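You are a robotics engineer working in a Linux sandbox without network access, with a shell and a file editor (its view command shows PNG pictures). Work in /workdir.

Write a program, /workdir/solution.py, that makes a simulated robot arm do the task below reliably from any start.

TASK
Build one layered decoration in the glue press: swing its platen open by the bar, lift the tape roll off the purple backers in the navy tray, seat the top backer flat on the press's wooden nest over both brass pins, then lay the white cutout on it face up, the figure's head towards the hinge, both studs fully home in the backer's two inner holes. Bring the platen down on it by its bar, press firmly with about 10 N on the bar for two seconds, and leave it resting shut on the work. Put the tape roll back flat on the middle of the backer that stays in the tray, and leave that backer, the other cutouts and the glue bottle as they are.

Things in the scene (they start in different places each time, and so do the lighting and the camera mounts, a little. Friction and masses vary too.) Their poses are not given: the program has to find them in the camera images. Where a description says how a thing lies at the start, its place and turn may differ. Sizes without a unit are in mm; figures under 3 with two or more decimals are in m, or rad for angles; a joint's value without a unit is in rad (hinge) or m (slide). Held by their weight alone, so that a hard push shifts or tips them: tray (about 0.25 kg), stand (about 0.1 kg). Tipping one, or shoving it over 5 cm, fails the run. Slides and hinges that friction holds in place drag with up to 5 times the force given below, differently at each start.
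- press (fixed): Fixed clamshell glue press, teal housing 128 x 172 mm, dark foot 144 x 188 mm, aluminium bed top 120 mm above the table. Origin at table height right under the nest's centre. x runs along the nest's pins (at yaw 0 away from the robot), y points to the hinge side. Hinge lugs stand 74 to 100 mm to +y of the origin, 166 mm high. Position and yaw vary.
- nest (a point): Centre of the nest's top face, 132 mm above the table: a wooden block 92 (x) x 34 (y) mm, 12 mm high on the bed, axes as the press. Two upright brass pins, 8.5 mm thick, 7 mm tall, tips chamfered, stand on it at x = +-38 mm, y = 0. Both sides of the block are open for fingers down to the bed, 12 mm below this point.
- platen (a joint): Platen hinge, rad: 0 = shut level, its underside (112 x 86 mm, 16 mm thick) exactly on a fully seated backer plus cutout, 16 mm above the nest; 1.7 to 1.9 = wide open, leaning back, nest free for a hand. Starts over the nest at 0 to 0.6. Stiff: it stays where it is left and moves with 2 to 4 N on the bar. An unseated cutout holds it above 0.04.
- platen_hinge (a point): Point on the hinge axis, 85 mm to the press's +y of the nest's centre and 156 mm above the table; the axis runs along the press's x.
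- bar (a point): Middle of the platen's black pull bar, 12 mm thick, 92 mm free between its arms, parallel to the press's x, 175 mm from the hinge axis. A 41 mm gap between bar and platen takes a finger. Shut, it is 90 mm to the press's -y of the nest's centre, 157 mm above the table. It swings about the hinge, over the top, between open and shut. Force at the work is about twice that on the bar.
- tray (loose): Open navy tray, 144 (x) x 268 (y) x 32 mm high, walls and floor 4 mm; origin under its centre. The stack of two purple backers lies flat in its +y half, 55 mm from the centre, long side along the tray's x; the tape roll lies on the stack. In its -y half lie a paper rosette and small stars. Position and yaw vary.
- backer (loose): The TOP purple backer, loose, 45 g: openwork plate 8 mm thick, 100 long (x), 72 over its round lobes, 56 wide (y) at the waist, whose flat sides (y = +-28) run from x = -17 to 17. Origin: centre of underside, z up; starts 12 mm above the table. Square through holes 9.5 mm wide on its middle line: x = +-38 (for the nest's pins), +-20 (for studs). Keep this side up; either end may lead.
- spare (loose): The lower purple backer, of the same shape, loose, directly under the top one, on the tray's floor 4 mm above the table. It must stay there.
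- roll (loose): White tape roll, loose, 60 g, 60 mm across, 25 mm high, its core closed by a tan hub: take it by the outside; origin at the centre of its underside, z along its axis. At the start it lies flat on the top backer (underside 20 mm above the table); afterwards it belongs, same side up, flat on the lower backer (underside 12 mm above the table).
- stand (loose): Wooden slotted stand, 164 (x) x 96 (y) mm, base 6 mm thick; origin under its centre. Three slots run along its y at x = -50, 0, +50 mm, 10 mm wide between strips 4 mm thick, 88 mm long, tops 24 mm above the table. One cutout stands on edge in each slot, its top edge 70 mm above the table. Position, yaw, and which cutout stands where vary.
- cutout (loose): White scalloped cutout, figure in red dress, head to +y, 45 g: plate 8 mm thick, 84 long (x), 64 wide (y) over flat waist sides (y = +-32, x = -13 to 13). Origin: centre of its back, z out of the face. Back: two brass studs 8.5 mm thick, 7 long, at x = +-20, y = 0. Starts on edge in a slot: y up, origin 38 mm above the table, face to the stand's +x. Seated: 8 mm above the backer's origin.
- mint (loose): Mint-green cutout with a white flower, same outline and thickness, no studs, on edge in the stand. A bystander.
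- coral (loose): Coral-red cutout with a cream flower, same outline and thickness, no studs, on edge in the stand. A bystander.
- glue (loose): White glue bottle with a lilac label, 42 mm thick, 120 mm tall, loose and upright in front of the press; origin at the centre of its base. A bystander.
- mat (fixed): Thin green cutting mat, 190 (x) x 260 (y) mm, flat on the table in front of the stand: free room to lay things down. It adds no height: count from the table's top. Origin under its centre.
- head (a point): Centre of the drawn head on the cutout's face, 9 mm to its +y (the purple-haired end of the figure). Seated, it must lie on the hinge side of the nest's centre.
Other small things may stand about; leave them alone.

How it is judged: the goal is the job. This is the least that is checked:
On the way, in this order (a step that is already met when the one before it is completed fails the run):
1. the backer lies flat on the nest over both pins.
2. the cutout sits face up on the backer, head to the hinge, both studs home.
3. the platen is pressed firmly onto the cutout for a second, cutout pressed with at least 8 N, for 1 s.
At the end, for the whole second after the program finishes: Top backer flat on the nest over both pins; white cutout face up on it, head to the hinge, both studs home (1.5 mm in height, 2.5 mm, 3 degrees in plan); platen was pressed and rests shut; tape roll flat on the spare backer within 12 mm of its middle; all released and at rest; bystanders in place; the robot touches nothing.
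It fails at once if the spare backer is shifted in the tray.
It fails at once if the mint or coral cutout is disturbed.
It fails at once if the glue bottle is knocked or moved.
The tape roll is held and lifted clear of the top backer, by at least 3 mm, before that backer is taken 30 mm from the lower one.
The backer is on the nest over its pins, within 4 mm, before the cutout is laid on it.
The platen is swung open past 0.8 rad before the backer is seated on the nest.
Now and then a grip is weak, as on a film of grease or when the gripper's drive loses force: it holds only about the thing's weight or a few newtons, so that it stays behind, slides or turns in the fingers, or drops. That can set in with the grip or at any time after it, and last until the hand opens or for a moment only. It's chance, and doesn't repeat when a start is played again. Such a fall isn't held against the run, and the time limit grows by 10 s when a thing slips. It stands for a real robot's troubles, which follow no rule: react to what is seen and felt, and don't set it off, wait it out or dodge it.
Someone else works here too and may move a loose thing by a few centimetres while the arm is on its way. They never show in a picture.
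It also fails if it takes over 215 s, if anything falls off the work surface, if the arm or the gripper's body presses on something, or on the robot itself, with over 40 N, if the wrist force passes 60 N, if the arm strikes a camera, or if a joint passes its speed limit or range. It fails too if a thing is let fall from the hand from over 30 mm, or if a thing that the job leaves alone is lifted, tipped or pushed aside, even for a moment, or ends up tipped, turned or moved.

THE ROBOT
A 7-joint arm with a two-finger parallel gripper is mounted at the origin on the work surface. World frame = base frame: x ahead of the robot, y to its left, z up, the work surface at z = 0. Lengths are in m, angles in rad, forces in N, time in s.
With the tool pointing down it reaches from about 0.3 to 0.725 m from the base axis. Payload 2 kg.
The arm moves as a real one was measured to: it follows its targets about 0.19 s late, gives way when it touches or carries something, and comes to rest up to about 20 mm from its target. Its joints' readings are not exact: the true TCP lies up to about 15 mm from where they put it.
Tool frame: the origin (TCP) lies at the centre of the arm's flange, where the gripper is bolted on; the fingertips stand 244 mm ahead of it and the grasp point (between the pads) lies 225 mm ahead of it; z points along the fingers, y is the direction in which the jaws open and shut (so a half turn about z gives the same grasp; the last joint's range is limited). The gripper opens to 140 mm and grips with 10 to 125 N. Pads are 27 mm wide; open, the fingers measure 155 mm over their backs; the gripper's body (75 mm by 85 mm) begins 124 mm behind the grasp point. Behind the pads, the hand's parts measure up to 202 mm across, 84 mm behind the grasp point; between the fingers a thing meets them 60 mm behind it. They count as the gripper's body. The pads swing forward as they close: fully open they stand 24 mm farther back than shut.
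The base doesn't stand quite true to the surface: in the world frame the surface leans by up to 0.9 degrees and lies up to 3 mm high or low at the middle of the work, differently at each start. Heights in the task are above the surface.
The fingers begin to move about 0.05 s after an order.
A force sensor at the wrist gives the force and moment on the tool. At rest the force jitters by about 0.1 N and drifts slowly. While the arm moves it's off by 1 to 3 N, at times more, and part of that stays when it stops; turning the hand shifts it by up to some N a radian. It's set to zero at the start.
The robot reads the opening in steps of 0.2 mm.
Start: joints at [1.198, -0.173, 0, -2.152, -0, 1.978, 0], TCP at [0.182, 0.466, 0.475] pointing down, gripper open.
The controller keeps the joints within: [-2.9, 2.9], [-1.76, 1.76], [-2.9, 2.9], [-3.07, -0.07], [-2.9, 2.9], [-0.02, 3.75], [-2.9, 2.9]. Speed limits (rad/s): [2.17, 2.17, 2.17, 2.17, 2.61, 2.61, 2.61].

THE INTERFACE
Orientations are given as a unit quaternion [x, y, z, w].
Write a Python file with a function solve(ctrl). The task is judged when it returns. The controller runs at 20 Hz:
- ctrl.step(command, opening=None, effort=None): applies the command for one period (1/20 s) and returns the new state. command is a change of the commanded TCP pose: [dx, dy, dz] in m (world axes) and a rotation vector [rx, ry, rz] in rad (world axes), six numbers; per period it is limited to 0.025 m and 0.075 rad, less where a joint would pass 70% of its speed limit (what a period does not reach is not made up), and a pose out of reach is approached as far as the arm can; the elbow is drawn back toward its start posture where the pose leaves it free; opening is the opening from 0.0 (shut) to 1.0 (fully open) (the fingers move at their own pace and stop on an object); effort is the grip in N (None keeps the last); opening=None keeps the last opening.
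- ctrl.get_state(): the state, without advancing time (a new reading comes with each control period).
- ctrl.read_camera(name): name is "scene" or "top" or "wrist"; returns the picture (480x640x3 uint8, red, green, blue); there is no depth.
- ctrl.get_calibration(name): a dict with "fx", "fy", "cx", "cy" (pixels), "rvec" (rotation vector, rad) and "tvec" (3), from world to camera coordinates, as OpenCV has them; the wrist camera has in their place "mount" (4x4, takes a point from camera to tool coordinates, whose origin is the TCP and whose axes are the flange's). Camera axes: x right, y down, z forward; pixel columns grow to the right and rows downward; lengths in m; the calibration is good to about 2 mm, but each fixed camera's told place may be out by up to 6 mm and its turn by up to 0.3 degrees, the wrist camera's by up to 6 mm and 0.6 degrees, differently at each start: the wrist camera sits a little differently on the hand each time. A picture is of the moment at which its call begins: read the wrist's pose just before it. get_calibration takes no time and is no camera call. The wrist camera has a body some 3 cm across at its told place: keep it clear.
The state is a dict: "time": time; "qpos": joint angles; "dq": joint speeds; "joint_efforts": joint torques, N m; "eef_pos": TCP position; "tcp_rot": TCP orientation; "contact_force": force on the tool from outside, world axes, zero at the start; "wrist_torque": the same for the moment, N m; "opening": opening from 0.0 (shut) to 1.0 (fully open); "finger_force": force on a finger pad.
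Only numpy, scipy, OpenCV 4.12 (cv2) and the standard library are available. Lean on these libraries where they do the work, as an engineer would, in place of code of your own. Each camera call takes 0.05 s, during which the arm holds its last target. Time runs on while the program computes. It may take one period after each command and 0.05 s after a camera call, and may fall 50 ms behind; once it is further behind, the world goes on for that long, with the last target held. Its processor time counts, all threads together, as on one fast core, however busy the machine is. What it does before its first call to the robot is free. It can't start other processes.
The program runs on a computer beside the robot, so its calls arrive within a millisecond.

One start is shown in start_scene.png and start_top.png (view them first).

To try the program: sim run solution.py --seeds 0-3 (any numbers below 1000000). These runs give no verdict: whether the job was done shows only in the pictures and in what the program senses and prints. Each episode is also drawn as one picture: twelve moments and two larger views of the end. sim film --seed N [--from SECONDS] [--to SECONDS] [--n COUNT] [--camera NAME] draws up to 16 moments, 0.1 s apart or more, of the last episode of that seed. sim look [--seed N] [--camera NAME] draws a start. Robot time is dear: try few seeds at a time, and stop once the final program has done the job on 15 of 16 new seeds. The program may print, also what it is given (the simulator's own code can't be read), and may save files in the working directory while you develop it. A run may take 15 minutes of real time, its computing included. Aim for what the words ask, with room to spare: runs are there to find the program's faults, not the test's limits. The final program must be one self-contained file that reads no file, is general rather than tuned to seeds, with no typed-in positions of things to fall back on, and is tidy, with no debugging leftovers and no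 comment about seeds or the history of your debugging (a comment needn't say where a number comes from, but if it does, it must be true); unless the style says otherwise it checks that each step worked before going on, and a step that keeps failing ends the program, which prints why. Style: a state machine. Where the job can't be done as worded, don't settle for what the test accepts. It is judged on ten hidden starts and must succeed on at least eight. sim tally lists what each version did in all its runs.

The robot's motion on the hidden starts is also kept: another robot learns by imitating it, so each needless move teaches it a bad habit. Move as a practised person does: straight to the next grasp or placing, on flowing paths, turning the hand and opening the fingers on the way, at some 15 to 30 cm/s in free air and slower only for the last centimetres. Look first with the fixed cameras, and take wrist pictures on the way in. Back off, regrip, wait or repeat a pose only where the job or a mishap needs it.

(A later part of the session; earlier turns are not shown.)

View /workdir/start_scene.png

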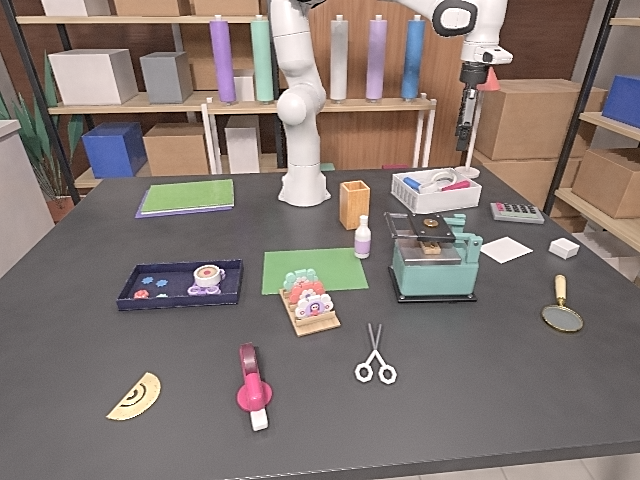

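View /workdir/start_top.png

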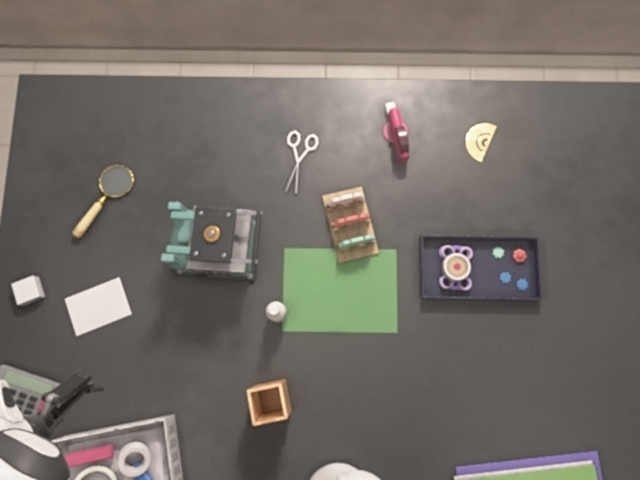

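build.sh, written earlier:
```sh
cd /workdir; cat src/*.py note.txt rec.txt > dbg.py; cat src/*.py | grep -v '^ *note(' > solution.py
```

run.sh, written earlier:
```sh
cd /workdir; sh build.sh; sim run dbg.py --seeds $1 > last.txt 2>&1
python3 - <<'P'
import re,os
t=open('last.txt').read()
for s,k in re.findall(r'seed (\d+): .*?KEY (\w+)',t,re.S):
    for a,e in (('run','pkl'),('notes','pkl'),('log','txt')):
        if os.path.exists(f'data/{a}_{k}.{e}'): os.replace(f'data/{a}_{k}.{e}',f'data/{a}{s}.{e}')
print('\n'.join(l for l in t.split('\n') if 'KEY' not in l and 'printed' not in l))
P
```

```bash
cd /workdir && wc -l src/* && cat src/00_head.py src/10_arm.py src/20_vision.py
```

```bash
cd /workdir && cat src/30_models.py src/40_scene.py
```

```bash
cd /workdir && cat src/50_task.py
```

```bash
cd /workdir && cat build.sh run.sh note.txt rec.txt lib.py notes.py pl.py ed.py armsim.py
```

```text
   11 src/00_head.py
  203 src/10_arm.py
  173 src/20_vision.py
  261 src/30_models.py
  277 src/40_scene.py
  515 src/50_task.py
 1440 total
"""Builds a layered decoration in the glue press."""
import math
from collections import Counter, deque, namedtuple
from functools import lru_cache
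from itertools import product

import cv2
import numpy as np
from scipy.spatial.transform import Rotation


# ---------------------------------------------------------------- geometry

def turn(vector):
    """Rotation matrix of a rotation vector."""
    return cv2.Rodrigues(np.asarray(vector, float))[0]


def turn_vector(matrix):
    return Rotation.from_matrix(matrix).as_rotvec()


def pose(position=(0, 0, 0), rotation=np.eye(3)):
    out = np.eye(4)
    out[:3, :3], out[:3, 3] = rotation, position
    return out


def flat_pose(x, y, z, yaw):
    return pose((x, y, z), turn((0, 0, yaw)))


def apply(frame, points):
    return np.asarray(points, float) @ frame[:3, :3].T + frame[:3, 3]


def box_corners(xs, ys, zs):
    return np.stack(np.meshgrid(xs, ys, zs, indexing="ij"), axis=-1).reshape(-1, 3).astype(float)


def yaw_of(frame):
    return math.atan2(frame[1, 0], frame[0, 0])


def wrap(angle):
    return (angle + math.pi) % (2 * math.pi) - math.pi


def ease(time, duration):
    """The share of a stroke that is done: speed up smoothly, cruise, slow down smoothly."""
    ramp = min(0.4 * duration, 0.55)

    def run_up(t):
        t = np.maximum(t, 0.0)
        within = np.minimum(t, ramp)
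        return t - within / 2 - ramp / (2 * math.pi) * np.sin(math.pi * within / ramp)

    return (run_up(time) - run_up(time - duration + ramp)) / (duration - ramp)


X, Y, Z = np.eye(3)
DOWN = turn((math.pi, 0, 0))        # hand pointing down, camera on the robot's side


# ---------------------------------------------------------------- the arm

PERIOD = 0.05
REACH = 0.240                       # flange to the hand's reference point, near the fingertips
STROKE = 0.140
LINKS = [(0, .333, 0), (0, 0, -1), (0, .316, 1), (.0825, 0, 1),
         (-.0825, .384, -1), (0, 0, 1), (.088, .107, 1)]      # a, d, twist in quarter turns
SPEED_LIMITS = np.array([2.17] * 4 + [2.61] * 3)

# The arm's springs, dampers and friction, as identified from its response.
JOINT_SPRING = np.array([40, 30, 50, 25, 35, 25, 10.0])
TOOL_SPRING = np.array([400] * 3 + [15.0] * 3)
JOINT_DAMPER = np.array([4, 6, 5, 5, 3, 2, 1.0])
TOOL_DAMPER = np.array([37] * 3 + [2.0] * 3)
FRICTION = np.array([1.0, 1.05, 0.72, 0.92, 0.8, 0.74, 0.53])
LINK_MASSES = np.array([0, 0, 3.5, 3.0, 2.0, 1.5, 2.0])
ELBOW_PULL = np.array([0, 0, 0.72, 0, 0.72, 0, 0])
DELAY = 0.085


def arm_model(q):
    """The flange's Jacobian and a rough mass matrix."""
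    frame, frames = np.eye(4), []
    for (a, d, twist), angle in zip(LINKS, q):
        ca, sa, c, s = 1 - abs(twist), twist, math.cos(angle), math.sin(angle)
        frame = frame @ np.array([[c, -s, 0, a], [s * ca, c * ca, -sa, -d * sa],
                                  [s * sa, c * sa, ca, d * ca], [0, 0, 0, 1]])
        frames.append(frame)
    axes, origins = np.array(frames)[:, :3, 2], np.array(frames)[:, :3, 3]
    levers = np.cross(axes, origins[:, None] - origins) * np.tri(7)[:, :, None]
    mass = np.einsum("k,kia,kja->ij", LINK_MASSES, levers, levers) + 0.1 * np.eye(7)
    return np.vstack([levers[-1].T, axes.T]), mass


def twist_between(start, end):
    return np.r_[end[:3, 3] - start[:3, 3], turn_vector(end[:3, :3] @ start[:3, :3].T)]


def moved(frame, twist):
    return pose(frame[:3, 3] + twist[:3], turn(twist[3:]) @ frame[:3, :3])


class Arm:
    """Follows a path made of overlapping smooth strokes, making up for lag and joint friction.

    Poses are those of the hand (the tool frame, moved REACH along the fingers) in the table's frame.
    """

    def __init__(self, ctrl):
        self.ctrl = ctrl
        self.opening, self.effort = STROKE, 20.0
        self.mounting = np.eye(4)           # from the frame of the arm's readings to the table's
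        self.read()
        self.command = self.flange.copy()
        self.base, self.goal, self.strokes = self.hand.copy(), self.hand.copy(), []
        self.slip = np.zeros(7)             # share of each joint's friction now being pushed against
        self.trim = np.zeros(7)             # integral torque
        self.yielding = False               # in contact: do not fight position errors
        self.push = np.zeros(3)             # force to exert with the fingers
        self.force_zero = np.zeros(3)
        self.recent_forces = deque([self.raw_force] * 5, maxlen=5)

    def read(self):
        self.state = state = self.ctrl.get_state()
        self.time = state["time"]
        self.flange = self.mounting @ pose(state["eef_pos"], Rotation.from_quat(state["tcp_rot"]).as_matrix())
        self.hand = self.flange @ pose((0, 0, REACH))
        self.gap = state["opening"] * STROKE
        self.raw_force = self.mounting[:3, :3] @ state["contact_force"]

    @property
    def force(self):
        return (self.recent_forces[-1] + self.recent_forces[-2]) / 2 - self.force_zero

    def zero_force(self):
        self.force_zero = np.mean(self.recent_forces, axis=0)

    def stroke(self, target, duration, start=None, curve=None):
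        """Add a stroke from the present goal to target. Returns the time at which it ends."""
        self.read()
        start = self.time if start is None else max(start, self.time)
        twist = twist_between(self.goal, target)
        self.strokes.append((start, duration, curve or (lambda u: twist * u)))
        self.goal = target.copy()
        return start + duration

    def shift(self, offset, duration, start=None):
        return self.stroke(pose(offset) @ self.goal, duration, start)

    def restart(self, frame):
        """Drop all strokes and hold this pose."""
        self.base, self.goal, self.strokes = frame.copy(), frame.copy(), []

    def reframe(self, change):
        """Take a better estimate of the table's frame, without moving."""
        self.mounting, self.command, self.base = change @ self.mounting, change @ self.command, change @ self.base
        both = np.kron(np.eye(2), change[:3, :3])
        self.strokes = [(start, duration, lambda u, curve=curve: both @ curve(u))
                        for start, duration, curve in self.strokes]
        self.goal = self.reference(self.end_time)
        self.read()

    def reference(self, time):
        frame = self.base
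        for start, duration, curve in self.strokes:
            frame = moved(frame, curve(ease(time - start, duration)))
        return frame

    @property
    def end_time(self):
        """When the arm will have finished its strokes."""
        return max((start + duration + DELAY for start, duration, _ in self.strokes), default=0.0)

    def error(self):
        return twist_between(self.hand, self.reference(self.time - DELAY))

    def tick(self):
        """Run one control period."""
        self.read()
        while self.strokes and sum(self.strokes[0][:2]) < self.time - 0.5:
            self.base = moved(self.base, self.strokes.pop(0)[2](1.0))
        due, before, now, after = (self.reference(self.time + dt) @ pose((0, 0, -REACH))
                                   for dt in (-DELAY, -PERIOD, PERIOD, 3 * PERIOD))
        q = np.asarray(self.state["qpos"])
        jacobian, mass = arm_model(q)
        to_table = np.kron(np.eye(2), self.mounting[:3, :3])
        jacobian = to_table @ jacobian
        inverse = jacobian.T @ np.linalg.inv(jacobian @ jacobian.T + 1e-3 * np.eye(6))
        spring = np.diag(JOINT_SPRING) + jacobian.T * TOOL_SPRING @ jacobian
        damper = np.diag(JOINT_DAMPER) + jacobian.T * TOOL_DAMPER @ jacobian
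        first, second = (inverse @ twist_between(a, b) / (2 * PERIOD) for a, b in ((before, now), (now, after)))
        speed, acceleration = (first + second) / 2, (second - first) / (2 * PERIOD)
        drift = (inverse @ jacobian - np.eye(7)) @ (ELBOW_PULL * q)
        error = inverse @ twist_between(self.flange, due)
        if self.yielding:
            error[:] = 0
        self.slip = np.clip(self.slip + (speed + drift + 2.0 * error) * PERIOD / 0.001, -1, 1)
        self.trim = np.clip(self.trim + 2.0 * PERIOD * spring @ np.clip(error, -0.01, 0.01), -6, 6)
        wrench = np.r_[self.push, np.cross(self.hand[:3, 3] - self.flange[:3, 3], self.push)]
        torque = damper @ speed + mass @ acceleration + 0.95 * FRICTION * self.slip + self.trim + wrench @ jacobian
        wanted = moved(now, jacobian @ (np.linalg.solve(spring, torque) + 0.35 * error))
        step = twist_between(self.command, wanted)
        step /= max(1.0, np.linalg.norm(step[:3]) / 0.024, np.linalg.norm(step[3:]) / 0.072,
                    np.max(np.abs(inverse @ step) / (0.62 * PERIOD * SPEED_LIMITS)))
        self.command = moved(self.command, step)
        self.ctrl.step(step @ to_table, self.opening / STROKE, self.effort)
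        self.read()
        self.recent_forces.append(self.raw_force)


# ---------------------------------------------------------------- pictures and model fitting

COLOURS = {     # ranges of hue, saturation and value
    "purple": [((126, 25, 125), (148, 190, 255))],
    "teal": [((72, 35, 50), (98, 255, 255))],
    "green": [((40, 45, 60), (68, 255, 255))],
    "wood": [((7, 50, 90), (24, 200, 255))],
    "tan": [((10, 25, 110), (30, 130, 255))],
    "brass": [((14, 60, 70), (30, 255, 255))],
    "red": [((160, 55, 120), (180, 255, 255)), ((0, 55, 120), (5, 255, 255))],
    "white": [((0, 0, 150), (180, 32, 255))],
}
DARK = np.full(3, -1 / 3)


class View:
    """One picture, and where it was taken from."""

    def __init__(self, image, calibration, camera, hand=None, gap=None):
        self.image, self.camera, self.hand, self.gap = image, camera, hand, gap
        self.lens = np.array([[calibration["fx"], 0, calibration["cx"]],
                              [0, calibration["fy"], calibration["cy"]], [0, 0, 1]])
        self.free = np.pad(np.ones(np.subtract(image.shape[:2], 8), np.uint8), 4)
        self.colours = {}

    def project(self, points):
        matrix = (self.lens @ np.linalg.inv(self.camera)[:3]).astype(points.dtype)
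        seen = cv2.transform(points.reshape(-1, 1, 3), matrix).reshape(points.shape)
        return seen[..., :2] / np.maximum(seen[..., 2:], 0.02)

    def hide(self, hulls):
        """Leave out what lies behind these convex bodies."""
        for points in hulls:
            cv2.fillConvexPoly(self.free, cv2.convexHull(self.project(points).astype(np.int32)), 0)
        self.colours.clear()

    def votes(self, colour):
        """A map that is 1 where the picture has this colour, -1 where it has not, 0 where hidden."""
        if colour == "light" and colour not in self.colours:
            grey = self.image.min(axis=2).astype(np.float32)
            self.colours[colour] = np.clip((grey - cv2.blur(grey, (41, 41))) / 15 - 0.6, -1, 1) * self.free
        if colour not in self.colours:
            hsv = cv2.cvtColor(self.image, cv2.COLOR_RGB2HSV)
            mask = np.bitwise_or.reduce([cv2.inRange(hsv, low, high) for low, high in COLOURS[colour]])
            self.colours[colour] = cv2.blur((mask.astype(np.float32) / 127.5 - 1) * self.free, (3, 3))
        return self.colours[colour]

    def shows(self, pixels):
        return sample(self.free, pixels) > 0


def sample(image, pixels):
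    flat = pixels.reshape(-1, pixels.shape[-2], 2).astype(np.float32, copy=False)
    return cv2.remap(image, flat, None, cv2.INTER_LINEAR).reshape(pixels.shape[:-1] + image.shape[2:])


def find_edges(view, pixels, normals, radius, contrast):
    """Offset along each normal to the strongest colour step nearby, and that step's strength.

    contrast weighs red, green and blue so that the thing is brighter than what is around it;
    None takes a step of any kind.
    """
    offsets = np.arange(-radius - 1.0, radius + 1.1, 0.5)
    along = normals[:, ::-1] * (1, -1)
    centres = pixels[:, None] + normals[:, None] * offsets[:, None]
    profile = sum(sample(view.image, centres + along[:, None] * k).astype(np.float32) for k in (-1, 0, 1)) / 3
    step = profile[:, :-2] - profile[:, 2:]
    step = np.linalg.norm(step, axis=2) / 1.7 if contrast is None else np.maximum(step @ contrast, 0)
    peaks = (step[:, 1:-1] >= step[:, :-2]) & (step[:, 1:-1] >= step[:, 2:])
    best = np.argmax(peaks * step[:, 1:-1] * np.exp(-0.7 * (offsets[2:-2] / radius) ** 2), axis=1)
    rows = np.arange(len(best))
    left, middle, right = (step[rows, best + k] for k in range(3))
    fine = np.clip((right - left) / (2 * np.maximum(2 * middle - left - right, 1e-3)), -1, 1)
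    return offsets[best + 2] + 0.5 * fine, middle * peaks[rows, best]


Fit = namedtuple("Fit", "values support spread")


def fit_edges(views, model, prior, sigma, radii=(6, 4, 2.5, 2), start=None):
    """Fit a model's edges to pictures by robust least squares.

    model(values, view) returns groups of Edges in the world. support is the share of the edge
    points found where the model puts them, spread each value's standard error.
    """
    prior, sigma = np.asarray(prior, float), np.r_[sigma, 0.4]
    values = np.r_[prior if start is None else start, 0.0]      # last: how far outlines bloom, in pixels
    support, information = 0.0, np.diag(sigma ** -2)
    for radius in radii:
        rows, gaps, strengths = [], [], []
        for view in views:
            nudged = [model(values[:-1] + nudge, view) for nudge in np.eye(len(prior)) * 1e-6]
            for k, edges in enumerate(model(values[:-1], view)):
                pixels = view.project(edges.points)
                keep = edges.seen & view.shows(pixels)
                if not keep.any():
                    continue
                pixels, points = pixels[keep], edges.points[keep]
                along = view.project(points + edges.along[keep] * 1e-4) - pixels
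                normals = along[:, ::-1] * (1, -1) / (np.linalg.norm(along, axis=1, keepdims=True) + 1e-12)
                outward = view.project(points + edges.outward[keep] * 1e-4) - pixels
                normals *= np.where(np.sum(normals * outward, axis=1, keepdims=True) < 0, -1, 1)
                gap, strength = find_edges(view, pixels, normals, radius, edges.contrast)
                shifts = view.project(np.array([groups[k].points[keep] for groups in nudged])) - pixels
                rows.append(np.c_[np.sum(shifts * normals, axis=2).T / 1e-6, np.ones(len(gap))])
                gaps.append(gap - values[-1])
                strengths.append(strength)
        if sum(map(len, gaps)) < 12:
            return Fit(prior, 0.0, sigma[:-1])
        rows, gaps = np.vstack(rows), np.concatenate(gaps)
        trust = np.clip((np.concatenate(strengths) - 3) / 10, 0, 1)
        change = np.zeros(len(values))
        for scale in (radius, radius / 2, radius / 4, radius / 4):
            weights = trust / (1 + ((gaps - rows @ change) / scale) ** 2) ** 2
            information = rows.T * weights @ rows + np.diag(sigma ** -2)
            change = np.linalg.solve(information,
                                     rows.T @ (weights * gaps) + (np.r_[prior, 0] - values) / sigma ** 2)
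        values = values + change
        support = np.mean((trust > 0.3) & (np.abs(gaps - rows @ change) < 0.8))
    return Fit(values[:-1], support, np.sqrt(np.diag(np.linalg.inv(information)))[:-1])


def fit_pose(view, edges, frame, sigma, **options):
    """Refine a rigid thing's pose. Returns the pose and the fit's support."""
    def placed(values):
        return frame @ pose(values[:3], turn(values[3:]))

    fit = fit_edges([view], lambda values, _: edges(placed(values), view), np.zeros(6), sigma, **options)
    return placed(fit.values), fit.support


def colour_score(view, patches, points):
    """How well pictured colours agree with a thing's patches, from -1 to 1.

    points holds the patches' points in the world, for any number of trial poses.
    """
    pixels, total, first = view.project(points), 0.0, 0
    for colour, weight, local in patches:
        total = total + weight * sample(view.votes(colour), pixels[..., first:first + len(local), :]).mean(axis=-1)
        first += len(local)
    return total / sum(abs(weight) for _, weight, _ in patches)


def edge_score(view, points, outward, width):
    """How much the colour changes across edges, for any number of trial poses."""
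    pixels = view.project(points)
    inside, outside = (sample(view.image, view.project(points + side * width * outward)).astype(np.float32)
                       for side in (-1, 1))
    return np.mean(np.minimum(np.abs(inside - outside) @ np.ones(3), 120) * view.shows(pixels), axis=-1)


def search(view, patches, centre, reach, yaws, tilt=np.eye(3)):
    """Slide and turn a thing's colour patches over a level plane. Returns the best pose and its score."""
    local = np.vstack([points for _, _, points in patches]) @ tilt.T

    def grid(middle, half, step):
        steps = np.arange(-half, half + step / 2, step)
        return middle + box_corners(steps, steps, (0,))

    def best(places, turns, some=patches, keep=1):
        count = sum(len(points) for _, _, points in some)
        turned = np.array([local[:count] @ turn((0, 0, yaw)).T for yaw in turns], np.float32)
        scores = colour_score(view, some, turned + places[:, None, None].astype(np.float32))
        top = np.argsort(-scores.max(axis=1))[:keep]
        return places[top], turns[np.argmax(scores[top[0]])], scores.max()

    places = best(grid(centre, reach, 0.006), yaws[len(yaws) // 2:][:1], patches[:1], keep=500)[0]
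    places = best(places, yaws[len(yaws) // 8::3], keep=40)[0]
    places, yaw, _ = best(places, yaws)
    places, yaw, score = best(grid(places[0], 0.0045, 0.0015), yaw + np.linspace(-0.08, 0.08, 5) * (len(yaws) > 1))
    return flat_pose(*places[0], yaw) @ pose(rotation=tilt), score
```

```text
# ---------------------------------------------------------------- shapes (written in mm, kept in m)

MM = 0.001
MIRROR_X = ((1, 1, 1), (-1, 1, 1))
MIRROR_XY = MIRROR_X + ((1, -1, 1), (-1, -1, 1))


class Edges(namedtuple("Edges", "points along outward seen contrast")):
    """Points on a thing's edges, with the edge's direction and the side that is off the thing."""

    def placed(self, frame):
        rotation = frame[:3, :3].T
        return Edges(self.points @ rotation + frame[:3, 3], self.along @ rotation,
                     self.outward @ rotation, self.seen, self.contrast)

    def facing(self, frame, view):
        """Which points have their side wall turned to the camera."""
        camera = (view.camera[:3, 3] - frame[:3, 3]) @ frame[:3, :3]
        return np.sum((camera - self.points) * self.outward, axis=1) > 0

    def silhouette(self, frame, view, thickness):
        """A plate's outline as pictured: its lower edge where the side wall shows, else its upper."""
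        return self._replace(points=self.points - np.outer(self.facing(frame, view), Z * thickness)).placed(frame)

    def skyline(self, frame, view):
        """Only the edges with no side wall showing."""
        return self._replace(seen=~self.facing(frame, view)).placed(frame)


def line(start, end, outward, count):
    start, end = np.multiply(start, MM), np.multiply(end, MM)
    along = np.tile((end - start) / np.linalg.norm(end - start), (count, 1))
    return Edges(np.linspace(start, end, count), along, np.tile(outward, (count, 1)), np.ones(count, bool), None)


def arc(centre, radius, first, last, count, hole=False):
    angles = np.radians(np.linspace(first, last, count))
    spokes = np.c_[np.cos(angles), np.sin(angles), np.zeros(count)]
    return Edges((centre + spokes * radius) * MM, np.cross(Z, spokes), -spokes if hole else spokes,
                 np.ones(count, bool), None)


def join(*parts, mirror=((1, 1, 1),), contrast=None):
    points, along, outward = (np.vstack([part[k] * sign for sign in mirror for part in parts]) for k in range(3))
    return Edges(points, along, outward, np.ones(len(points), bool), contrast)


def rectangle(x, y, z, count):
    """The edges of a level rectangle with these half sizes."""
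    return join(line((x, y / count / 2, z), (x, y * 0.92, z), X, count),
                line((x / count / 2, y, z), (x * 0.92, y, z), Y, count), mirror=MIRROR_XY)


def spots(xs, ys, zs):
    return box_corners(xs, ys, zs) * MM


def ring(radius, z, count=12, centre=(0, 0)):
    return arc((*centre, z), radius, 0, 360 - 360 / count, count).points


def border(x, y, z, count=3):
    return rectangle(x, y, z, count).points


# A patch is (colour, weight, points); a negative weight says that the colour is not there.
# A thing's first patch lies near its middle.

MAT_SIZE = (95, 130)
MAT_EDGES = rectangle(*MAT_SIZE, 0, 16)._replace(contrast=np.array([-0.5, 1.3, -0.5]))
MAT_PATCHES = [("green", 1, np.vstack([ring(85, 0, 16), ring(40, 0, 6)])), ("green", 1, border(88, 123, 0, 5)),
               ("green", -2, border(102, 137, 0, 5))]

ROLL_RIM = arc((0, 0, 25), 29.6, 0, 352, 44)
ROLL_TOP = join(arc((0, 0, 25), 24.6, 0, 350, 30), arc((0, 0, 24.4), 8, 0, 340, 18))
ROLL_PATCHES = [("tan", 1, ring(16, 25)), ("red", 1, ring(3.5, 25, 5)), ("white", 1, ring(27.3, 25, 16))]

BACKER_TOP = join(
    arc((34.3, 20.5, 8), 14.9, -30, 140, 18), arc((34.3, 20.5, 8), 10, -50, 230, 18, hole=True),
    line((50, 1, 8), (50, 8, 8), X, 4), line((1, 28, 8), (17, 28, 8), Y, 7), line((6, 10.1, 8), (18, 10.1, 8), Y, 5),
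    line((6, 23, 8), (16, 23, 8), -Y, 4), line((3.4, 13, 8), (3.4, 20, 8), X, 3),
    *[edge for x in (20, 38) for edge in (line((x - 3, 4.75, 8), (x + 3, 4.75, 8), -Y, 3),
                                          line((x - 4.75, 1, 8), (x - 4.75, 3, 8), X, 2),
                                          line((x + 4.75, 1, 8), (x + 4.75, 3, 8), -X, 2))], mirror=MIRROR_XY)
BACKER_RINGS = np.vstack([ring(12.5, 8, 8, (x, y)) for x in (-34.3, 34.3) for y in (-20.5, 20.5)])
BACKER_PATCHES = [("purple", 0.5, np.vstack([spots((-29, -12, 0, 12, 29), (-7, 7), (8,)), spots((-9, 0, 9), (-25, 25), (8,))])),
                  ("purple", 1.5, BACKER_RINGS), ("purple", -1.5, border(58, 42, 8, 4)),
                  ("purple", -0.5, spots((-9, 9), (-34, 34), (8,)))]

CUTOUT_RIM = join(arc((29, 0, 8), 12.6, 5, 55, 6), arc((23.7, 18.4, 8), 12, -5, 135, 14),
                  line((1, 32, 8), (11, 32, 8), Y, 5), mirror=MIRROR_XY)
CUTOUT_FIGURE = join(arc((0, 0, 8), 22.3, -85, 85, 18), arc((27.8, 0, 8), 4.5, 0, 330, 12),
                     arc((0, 9, 8), 10.1, 5, 85, 7), line((10.1, -1, 8), (10.1, 8, 8), X, 5),
                     arc((0, 7.6, 8), 7.7, -30, 80, 7), line((11, -15, 8), (11, -10, 8), X, 3),
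                     line((1, -16.2, 8), (9, -16.2, 8), -Y, 5), mirror=MIRROR_X)
CUTOUT_STUDS = join(line((15.75, 0, -1), (15.75, 0, -4.5), -X, 4), line((24.25, 0, -1), (24.25, 0, -4.5), X, 4),
                    mirror=MIRROR_X)
CUTOUT_CREST = join(line((13, 32, 1), (13, 32, 7), X, 4), line((41.6, 0, 1), (41.6, 0, 7), X, 5), mirror=MIRROR_X)
CUTOUT_PATCHES = [("white", 1, ring(27, 8, 14)), ("red", 1, spots((-7, 0, 7), (-14, -10), (8,))),
                  ("purple", 0.5, np.vstack([ring(19.5, 8, 8), spots((0,), (17,), (8,))])),
                  ("white", 1, np.vstack([spots((-37, 37), (0,), (8,)), spots((-29, 29), (-23, 23), (8,))])),
                  ("white", -0.7, border(49, 39, 8))]
IN_SLOT = np.array([[0, 0, 1], [1, 0, 0], [0, 1, 0.0]])       # the cutout's axes in the stand's
STUD_TILT = 0.235                                             # lying on its studs and one waist side

SLOTS = (-50, 0, 50)
STAND_BASE = rectangle(82, 48, 6, 10)
STAND_PATCHES = [("wood", 1, spots((-28, -22, 22, 28), (-30, -10, 10, 30), (6,))),
                 ("wood", 1, np.vstack([spots((-76, 76), (-42, -21, 0, 21, 42), (6,)), spots((-25, 25), (-43, 43), (6,))])),
                 ("wood", -1.5, border(88, 54, 6, 4)), ("wood", -1, spots(SLOTS, (-24, -8, 8, 24), (69,)))]

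GLUE_PATCHES = [("light", 1, np.vstack([ring(5, 118, 4), ring(13, 85, 8)])), ("light", -1, ring(36, 85))]

# The press's frame is that of its nest. The platen's lies on the hinge axis.
NEST_HEIGHT = 0.132
HINGE = np.array([0, 0.085, 0.024])
BAR = np.array([0, -0.175, 0.001])
NEST_TOP = rectangle(45.4, 16.6, 0, 8)
BED_EDGES = join(line((66.8, -62, -12), (66.8, 55, -12), X, 22), line((3, -64.8, -12), (64, -64.8, -12), -Y, 12), mirror=MIRROR_X)
BED_BACK = line((-46, 58.5, -12), (46, 58.5, -12), Y, 16)
LUG_TOPS = join(line((61.5, 78, 34), (61.5, 95, 34), X, 6), line((48, 78, 34), (48, 95, 34), -X, 6),
                line((51, 99, 34), (59, 99, 34), Y, 4), mirror=MIRROR_X)
BED_NEAR = line((-66.8, -62, -12), (-66.8, 55, -12), -X, 22)
PLATEN_TOP = join(line((56, -124, 8), (56, -47, 8), X, 8), line((4, -44.3, 8), (44, -44.3, 8), Y, 6),
                  arc((42.2, -55.3, 9.5), 4, 0, 300, 6), arc((42.2, -113.7, 9.5), 4, 0, 300, 6),
                  arc((0, -85, 13.4), 16.3, -82, 82, 12), mirror=MIRROR_X)
PRESS_PATCHES = [("teal", 1, np.vstack([spots((-40, -20, 0, 20, 40), (82, 92), (0,))])),
                 ("teal", 1, spots((-60, -53, 53, 60), (79, 87, 95), (34,))),
                 ("teal", -1, np.vstack([spots((-58, -30, 0, 30, 58), (112,), (34,)), spots((-76, 76), (90, 100), (34,))])),
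                 ("teal", -1, spots((-60, -30, 0, 30, 60), (-58, 0, 30), (0,))),
                 ("brass", 0.3, ring(11, 55, 8, (0, 8)))]


def platen_frame(press, angle):
    return press @ pose(HINGE, turn((-angle, 0, 0)))


def mat_edges(frame, view):
    return [MAT_EDGES.placed(frame)]


def roll_edges(frame, view):
    return [ROLL_RIM.skyline(frame, view), ROLL_TOP.placed(frame)]


def backer_edges(frame, view):
    return [BACKER_TOP.skyline(frame, view)]


def cutout_edges(frame, view):
    return [CUTOUT_RIM.placed(frame), CUTOUT_FIGURE.placed(frame)]


def standing_cutout_edges(frame, view):
    upper = CUTOUT_RIM._replace(seen=(CUTOUT_RIM.outward[:, 1] > 0.4) & (CUTOUT_RIM.points[:, 1] > 0.015))
    return [upper.placed(frame), CUTOUT_CREST.placed(frame), CUTOUT_STUDS.placed(frame)]


def stand_edges(frame, view):
    return [STAND_BASE.silhouette(frame, view, 0.006)]


def open_press_edges(frame, view):
    return [BED_EDGES.placed(frame), BED_BACK.placed(frame), LUG_TOPS.skyline(frame, view),
            NEST_TOP.placed(frame)]


def bar_edges(platen, view):
    """Both sides of the round bar as the camera sees them."""
    sight = (apply(platen, BAR) - view.camera[:3, 3]) @ platen[:3, :3]
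    side = np.cross(X, sight) / np.linalg.norm(sight[1:])
    middle = BAR + np.outer(np.linspace(-0.042, 0.042, 14), X)
    outward = np.repeat([side, -side], len(middle), axis=0)
    return Edges(np.tile(middle, (2, 1)) + 0.006 * outward, np.tile(X, (len(outward), 1)), outward,
                 np.ones(len(outward), bool), None).placed(platen)


def shut_press_edges(press, angle, view):
    platen = platen_frame(press, angle)
    return [BED_NEAR.placed(press), LUG_TOPS.skyline(press, view), PLATEN_TOP.placed(platen), bar_edges(platen, view)]


def fit_shut_press(view, press, angles, reach, yaw_reach, width, sigma):
    """Find the press, its platen still over the nest, near a rough pose. Returns pose, angle and support."""
    steps = np.linspace(-reach, reach, 7)
    shifts = box_corners(steps, steps, (0,))[:, None].astype(np.float32)

    def scores(*groups):
        points, outward = (np.vstack([group[k] for group in groups]).astype(np.float32) for k in (0, 2))
        return edge_score(view, points + shifts, outward, width)

    trials = []
    for yaw in np.linspace(-yaw_reach, yaw_reach, 2 * round(yaw_reach / 0.04) + 1):
        turned = press @ flat_pose(0, 0, 0, yaw)
        body = scores(BED_NEAR.placed(turned), LUG_TOPS.placed(turned))
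        for angle in angles:
            total = body + scores(*shut_press_edges(turned, angle, view)[2:])
            trials.append((total.max(), angle, pose(shifts[np.argmax(total), 0]) @ turned))
    _, angle, press = max(trials, key=lambda trial: trial[0])

    def placed(values):
        return press @ pose(values[:3], turn(values[3:6]))

    fit = fit_edges([view], lambda values, _: shut_press_edges(placed(values), values[6], view),
                    np.r_[np.zeros(6), angle], np.r_[sigma, 0.1], radii=(4, 3, 2, 2))
    return placed(fit.values), max(fit.values[6], 0.0), fit.support


# ---------------------------------------------------------------- the hand's shape

def tip_ahead(gap):
    """How far the fingertips stand ahead of the hand's reference point: they swing on 100 mm links."""
    return 0.244 - REACH - 0.1 * (0.9988 - math.sqrt(1 - (gap / 0.2 - 0.049) ** 2))


def hand_hulls(gap):
    """Convex bodies, in the hand's frame, that cover what the hand hides from its camera."""
    tip, hulls = tip_ahead(gap) / MM, [spots((-28, 28), (-50, 50), (-170, -148))]
    for side in (-1, 1):
        inner = side * gap / 2 / MM
        hulls.append(spots((-14.5, 14.5), (inner - side, inner + side * 9), (tip - 70, tip + 1.5)))
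        hulls.append(np.vstack([spots((-18, 18), (inner + side * 3, inner + side * 45), (tip - 62,)),
                                spots((-18, 18), (side * 7, side * 70), (-165,))]))
    return hulls


def hand_balls(gap):
    """Balls (x, y, z, radius), in the hand's frame, that cover the hand, its camera and the wrist."""
    half, tip = gap / 2 / MM, tip_ahead(gap) / MM
    balls = [(0, 0, -165, 55), (-69, -14, -220, 25), (0, 0, -260, 60), (0, 0, -340, 85)]
    for side in (-1, 1):
        balls += [(-9, side * (half + 4), tip - 5, 6), (9, side * (half + 4), tip - 5, 6),
                  (0, side * (half + 4), tip - 35, 15), (0, side * (half + 20), tip - 72, 22),
                  (0, side * (half / 2 + 42), tip - 105, 24)]
    return np.array(balls) * MM


@lru_cache
def pad_edges(gap):
    """The outline of both fingertips, in the hand's frame."""
    tip, half, inner, outer = tip_ahead(gap) / MM, 12.35, gap / 2 / MM + 0.55, gap / 2 / MM + 6.9
    return join(line((-half, outer, tip - 24), (-half, outer, tip - 2), Y, 16),
                line((-half, inner + 1.7, tip), (-half, outer - 1.7, tip), -X, 3),
                line((2 - half, inner, tip), (half - 2, inner, tip), -Y, 15),
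                line((half, inner, tip - 3), (half, inner, tip - 19), -Y, 12),
                mirror=((1, 1, 1), (1, -1, 1)), contrast=DARK)


def fit_camera_error(views, start=None):
    """Where the fingertips appear to be, in pictures whose hand frame is the origin (six values)."""
    if start is None:
        view, steps = views[0], np.linspace(-0.009, 0.009, 13)
        pads, shifts = pad_edges(view.gap), box_corners(steps, steps, steps)
        grey = cv2.cvtColor(view.image, cv2.COLOR_RGB2GRAY).astype(np.float32)
        off, on = (sample(grey, view.project(pads.points + side * 0.001 * pads.outward + shifts[:, None]))
                   for side in (1, -1))
        start = np.r_[shifts[np.argmax(np.clip(off - on, -10, 25).sum(axis=1))], 0, 0, 0]
    return fit_edges(views, lambda values, view: [pad_edges(view.gap).placed(pose(values[:3], turn(values[3:])))],
                     np.zeros(6), [0.004] * 3 + [0.005] * 3, radii=(2.5, 2), start=start)


# ---------------------------------------------------------------- what is where

class Mishap(Exception):
    """A step did not work."""


Thing = namedtuple("Thing", "patches edges width body")
THINGS = {      # width: between the pads; body: points that span it
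    "roll": Thing(ROLL_PATCHES, roll_edges, 0.060, np.vstack([ring(31, 0, 10), ring(31, 25, 10)])),
    "backer": Thing(BACKER_PATCHES, backer_edges, 0.056, spots((-51, 0, 51), (-37, 0, 37), (0, 8))),
    "cutout": Thing(CUTOUT_PATCHES, cutout_edges, 0.064, spots((-43, 0, 43), (-33, 0, 33), (-7, 8))),
}
YAWS = np.linspace(-0.6, 0.6, 13)
ALL_YAWS = np.linspace(-math.pi, math.pi, 36, endpoint=False)
WORK_CENTRE, WORK_REACH = np.array([0.51, 0, 0]), 0.45        # a square that holds all the arm can reach ahead
ON_TABLE = [0.006, 0.006, 1e-4, 1e-4, 1e-4, 0.1]              # uncertainties of a pose: place, then turn
RESTING = [0.005, 0.005, 0.008, 0.008, 0.008, 0.08]
TUMBLED = [0.01, 0.01, 0.015, 0.2, 0.2, 0.15]
KNOWN = [0.004, 0.004, 0.005, 0.006, 0.006, 0.015]


def levelled(frame, height=None):
    return flat_pose(frame[0, 3], frame[1, 3], frame[2, 3] if height is None else height, yaw_of(frame))


def distance(first, second):
    return np.linalg.norm(first[:3, 3] - second[:3, 3])


class Scene:
    """Keeps the poses of things up to date from the cameras."""

    def __init__(self, ctrl, arm):
        self.ctrl, self.arm = ctrl, arm
        self.calibration = {name: ctrl.get_calibration(name) for name in ("top", "wrist")}
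        self.at = {}
        self.angle = 0.0                # of the platen
        self.slot = 0.0                 # the white cutout's, along the stand
        self.held, self.in_hand = None, np.eye(4)
        self.pad_views, self.camera_error = [], None
        self.aligned = False
        self.stacked = True             # the top backer has not left the spare

    def top_view(self):
        calibration = self.calibration["top"]
        camera = np.linalg.inv(pose(calibration["tvec"], turn(calibration["rvec"])))
        return View(self.ctrl.read_camera("top"), calibration, camera)

    def wrist_view(self):
        """Take a wrist picture. The first few also serve to find the camera's place on the hand."""
        self.arm.read()
        hand, gap, calibration = self.arm.hand, self.arm.gap, self.calibration["wrist"]
        image = self.ctrl.read_camera("wrist")
        mount = pose((0, 0, -REACH)) @ calibration["mount"]
        if len(self.pad_views) < 7 and gap > 0.065 and not self.held:
            self.pad_views.append(View(image, calibration, mount, np.eye(4), gap))
            self.camera_error = fit_camera_error(self.pad_views, self.camera_error).values
        error = pose(self.camera_error[:3], turn(self.camera_error[3:]))
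        view = View(image, calibration, hand @ np.linalg.inv(error) @ mount, hand, gap)
        view.hide(apply(hand, hull) for hull in hand_hulls(gap))
        return view

    def hide_held(self, view):
        if self.held:
            view.hide([apply(view.hand @ self.in_hand, THINGS[self.held].body)])

    # ------------------------------------------------ the fixed camera

    def survey(self):
        self.wrist_view()
        view, at = self.top_view(), self.at

        def find(name, patches, centre, reach, yaws=YAWS, least=0.45):
            frame, score = search(view, patches, centre, reach, yaws)
            note(name, score)
            if score < least:
                raise Mishap(f"the {name} is not to be seen")
            return frame

        at["stand"] = fit_pose(view, stand_edges, find("stand", STAND_PATCHES, WORK_CENTRE, WORK_REACH), ON_TABLE,
                               radii=(3, 2))[0]
        self.read_slot(view)
        at["mat"] = fit_pose(view, mat_edges, find("mat", MAT_PATCHES, at["stand"][:3, 3], 0.28), ON_TABLE,
                             radii=(4, 2, 2))[0]
        at["roll"] = find("roll", ROLL_PATCHES, WORK_CENTRE + 0.020 * Z, WORK_REACH, YAWS[6:7])
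        at["backer"] = find("backer", BACKER_PATCHES[1:], at["roll"][:3, 3] - 0.008 * Z, 0.018, least=0.3)
        at["roll"][:3, :3] = at["backer"][:3, :3]
        at["spare"] = levelled(at["backer"], 0.004)
        press = find("press", PRESS_PATCHES, WORK_CENTRE + NEST_HEIGHT * Z, WORK_REACH)
        at["press"], self.angle, _ = fit_shut_press(view, press, np.linspace(0, 0.63, 10), 0.012, 0.16, 0.003, ON_TABLE)
        view.hide([apply(at["press"], spots((-75, 75), (-95, 110), (-132, 40))),
                   apply(at["stand"], spots((-82, 82), (-48, 48), (0, 70))), apply(at["roll"], THINGS["roll"].body)])
        at["glue"] = find("glue bottle", GLUE_PATCHES, (at["mat"][:3, 3] + at["press"][:3, 3]) * (0.5, 0.5, 0), 0.22,
                          YAWS[6:7])

    def read_slot(self, view):
        """The white cutout is the one that is neither the reddest nor the greenest."""
        crests = np.array([apply(self.at["stand"], spots((x - 1, x + 1), (-9, -3, 3, 9), (69,))) for x in SLOTS])
        colours = sample(view.image, view.project(crests)).mean(axis=1)
        self.slot = SLOTS[np.argsort(colours[:, 0] - colours[:, 1])[1]] * MM
        note("slot", colours[:, 0] - colours[:, 1])

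    def glance(self):
        """See whether someone has moved what lies clear of the arm."""
        view = self.top_view()
        for name, patches, yaws in (("stand", STAND_PATCHES, YAWS[4:9]), ("roll", ROLL_PATCHES, YAWS[6:7])):
            old = self.at[name]
            new, score = search(view, patches, old[:3, 3], 0.06, yaw_of(old) + yaws)
            if score > 0.65 and distance(old, new) > 0.015:
                self.at[name] = new

    # ------------------------------------------------ the wrist camera

    def align(self, view):
        """Make the arm's frame agree with the table's, by the mat."""
        mat = self.at["mat"]
        seen = search(view, MAT_PATCHES, mat[:3, 3], 0.05, yaw_of(mat) + np.array([0.0]))[0]
        seen, support = fit_pose(view, mat_edges, seen, [0.02, 0.02, 0.012, 0.02, 0.02, 0.05], radii=(14, 8, 4, 2, 2))
        note("align", support, twist_between(mat, seen))
        if support > 0.4:
            change = mat @ np.linalg.inv(seen)
            self.arm.reframe(change)
            view.camera, view.hand, self.aligned = change @ view.camera, change @ view.hand, True
        return self.aligned

    def see_platen(self, spread=0.12):
        """Look at the press while the platen is low."""
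        view = self.wrist_view()
        if not self.aligned and not self.align(view):
            return False
        angles = np.unique(np.maximum(self.angle + np.arange(-spread, spread + 0.01, 0.03), 0))
        press, angle, support = fit_shut_press(view, levelled(self.at["press"]), angles, 0.009, 0.0, 0.002, RESTING)
        note("platen", support, press, angle, view=view, edges=shut_press_edges(press, angle, view))
        if support > 0.5:
            self.at["press"], self.angle = press, angle
        return support > 0.5

    def see_nest(self, view):
        """Look at the open press."""
        self.hide_held(view)
        view.hide(apply(self.at[name], THINGS[name].body) for name in ("backer", "cutout")
                  if name in self.at and name != self.held)
        press, support = fit_pose(view, open_press_edges, levelled(self.at["press"]), KNOWN, radii=(8, 5, 2.5, 2))
        note("nest", support, press, view=view, edges=open_press_edges(press, view))
        if support > 0.55:
            self.at["press"] = press
        return support > 0.55

    def see_held(self, view):
        """Measure how the held thing sits in the fingers."""
        edges = THINGS[self.held].edges
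        frame, support = fit_pose(view, edges, view.hand @ self.in_hand, [0.003, 0.002, 0.002, 0.01, 0.015, 0.04])
        if support < 0.6:
            frame, support = max((fit_pose(view, edges, view.hand @ self.in_hand @ pose((shift, 0, 0), turn((0, pitch, 0))),
                                           TUMBLED) for shift in (-0.005, 0, 0.005) for pitch in (-0.4, -0.15, 0.15, 0.4)),
                                 key=lambda fit: fit[1])
        note("held", support, np.linalg.inv(view.hand @ pose(rotation=DOWN)) @ frame, view=view, edges=edges(frame, view))
        if support > 0.5:
            self.in_hand = np.linalg.inv(view.hand) @ frame
        return support > 0.5

    def spot(self, view, thing, frame, sigma=RESTING, yaws=YAWS[3:10]):
        """A thing's pose, looked for within some centimetres of where it is thought to be; or None."""
        yaw = yaw_of(frame)
        tilt = turn((0, 0, -yaw)) @ frame[:3, :3]
        found, score = search(view, thing.patches, frame[:3, 3], 0.06, yaw + yaws, tilt)
        found, support = fit_pose(view, thing.edges, found, sigma, radii=(5, 3, 2, 2))
        note("spot", support, found, score, view=view, edges=thing.edges(found, view))
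        return found if support > 0.55 and score > 0.15 else None

    def see(self, name, view=None):
        """Look at the roll, the backer or the spare, lying where it was left."""
        view = view or self.wrist_view()
        self.hide_held(view)
        thing, frame = THINGS.get(name, THINGS["backer"]), self.at[name]
        askew = frame[2, 2] < math.cos(0.06)
        found = self.spot(view, thing, frame if askew else levelled(frame), TUMBLED if askew else RESTING,
                          YAWS[6:7] if name == "roll" else YAWS[3:10])
        if found is not None:
            self.at[name] = found
            if name == "backer" and self.stacked:
                self.at["spare"] = levelled(found) @ pose(-0.008 * Z)
        return found is not None

    def see_roll(self):
        """Look at the roll, and at what shows of the backers if it lies on them."""
        view, at = self.wrist_view(), self.at
        if not self.see("roll", view):
            return False
        view.hide([apply(at["roll"], THINGS["roll"].body)])
        if self.stacked and distance(at["roll"], at["backer"]) < 0.07 and self.see("backer", view):
            if distance(at["roll"], at["backer"]) < 0.03:
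                sight = at["roll"][:3, 3] + 0.025 * Z - view.camera[:3, 3]
                place = at["roll"][:3, 3] + sight * (at["backer"][2, 3] + 0.008 - at["roll"][2, 3]) / sight[2]
                at["roll"] = flat_pose(*place, yaw_of(at["backer"]))
        return True

    def see_standing_cutout(self):
        view = self.wrist_view()
        stand = self.spot(view, Thing(STAND_PATCHES, stand_edges, 0, None), levelled(self.at["stand"]))
        if stand is None:
            return False
        self.at["stand"] = stand
        frame, support = fit_pose(view, standing_cutout_edges, stand @ pose((self.slot - 0.004, 0, 0.038), IN_SLOT),
                                  [0.004, 0.001, 0.001, 0.03, 0.01, 0.015], radii=(7, 4, 2, 2))
        note("standing", support, np.linalg.inv(stand) @ frame @ pose(rotation=IN_SLOT.T), view=view, edges=standing_cutout_edges(frame, view))
        self.at["cutout"] = frame
        return support > 0.5

    def see_lying_cutout(self):
        """It rests on its studs: tipped to its foot or to its head, or balanced."""
        view, thing = self.wrist_view(), THINGS["cutout"]
        old = self.at["cutout"]
        rough, score = search(view, thing.patches, old[:3, 3], 0.06, yaw_of(old) + YAWS)
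        face = apply(rough, 0.008 * Z)
        fits = [fit_pose(view, cutout_edges, pose(face, rough[:3, :3] @ turn((tilt, 0, 0))) @ pose(-0.008 * Z),
                         [0.005, 0.005, 0.003, 0.025, 0.01, 0.08], radii=(4, 2.5, 1.5))
                for tilt in (STUD_TILT, -STUD_TILT, 0.0)]
        frame, support = max(fits, key=lambda fit: fit[1])
        note("lying", support, frame, score, [round(fit[1], 2) for fit in fits], view=view, edges=cutout_edges(frame, view))
        if support > 0.55:
            self.at["cutout"] = frame
        return support > 0.55

    def see_seated(self, name, height):
        """Whether the backer or the cutout lies flat in its place, this far above the nest."""
        view, edges = self.wrist_view(), THINGS[name].edges
        frame, support = fit_pose(view, edges, self.at[name], [0.003, 0.003, 0.004, 0.05, 0.05, 0.04])
        self.at[name] = frame
        self.see_nest(view)
        offset = np.linalg.inv(self.at["press"] @ pose(height * Z)) @ frame
        note("seated", support, offset)
        return (support > 0.5 and np.hypot(*offset[:2, 3]) < 0.0025 and abs(offset[2, 3]) < 0.003
                and offset[2, 2] > math.cos(0.09))

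    def look_for(self, name, view, centre, reach):
        """Search for a dropped thing, on the table and on the press."""
        thing = THINGS[name]
        yaws = {"roll": YAWS[6:7], "backer": ALL_YAWS[9:27], "cutout": ALL_YAWS}[name]
        frame, score = max((search(view, thing.patches, np.r_[centre[:2], height], reach, yaws)
                            for height in (self.at["mat"][2, 3] + 0.004, self.at["press"][2, 3])), key=lambda found: found[1])
        if view.hand is not None:
            frame, score = fit_pose(view, thing.edges, frame, TUMBLED, radii=(8, 6, 4, 3, 2, 2))
        note("look_for", score, frame, view=view, edges=thing.edges(frame, view))
        if name == "backer" and distance(frame, self.at["spare"]) < 0.005 and view.shows(view.project(frame[None, :3, 3])):
            view.hide([apply(frame, thing.body)])
            return self.look_for(name, view, centre, reach)
        if score > 0.5:
            self.at[name] = frame
        return score > 0.5

    # ------------------------------------------------ room to move

    def clearance(self, hands, gap, without=(), carrying=None):
        """Least distance between the hand, at each of these poses, and the things around."""
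        at, press = self.at, self.at["press"]
        boxes = {"press": (press, (0, 14, -58), (72, 94, 74)), "lugs": (press, (0, 87, 17), (66, 13, 17)),
                 "platen": (platen_frame(press, self.angle), (0, -90, 3), (58, 92, 14)),
                 "stand": (at["stand"], (0, 0, 6), (82, 48, 12)), "cutouts": (at["stand"], (0, 0, 35), (58, 46, 35)),
                 "tray": (at["spare"], (0, -55, 12), (72, 134, 16)), "glue": (at["glue"], (0, 0, 60), (24, 24, 60))}
        for name, thing in THINGS.items():
            if name in at and name != self.held:
                boxes[name] = (at[name], thing.body.mean(axis=0) / MM, np.ptp(thing.body, axis=0) / 2 / MM)
        if carrying is None and self.held:
            carrying = apply(self.in_hand, THINGS[self.held].body)
        balls = hand_balls(gap)
        if carrying is not None:
            balls = np.vstack([balls, np.c_[carrying, np.zeros(len(carrying))]])
        centres = balls[:, :3] @ hands[..., :3, :3].swapaxes(-1, -2) + hands[..., None, :3, 3]
        least = np.inf
        for name, (frame, middle, half) in boxes.items():
            if name not in without:
                beyond = np.abs((centres - apply(frame, np.multiply(middle, MM))) @ frame[:3, :3]) - np.multiply(half, MM)
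                least = np.minimum(least, (np.linalg.norm(np.maximum(beyond, 0), axis=-1) - balls[:, 3]).min(axis=-1))
        return least
```

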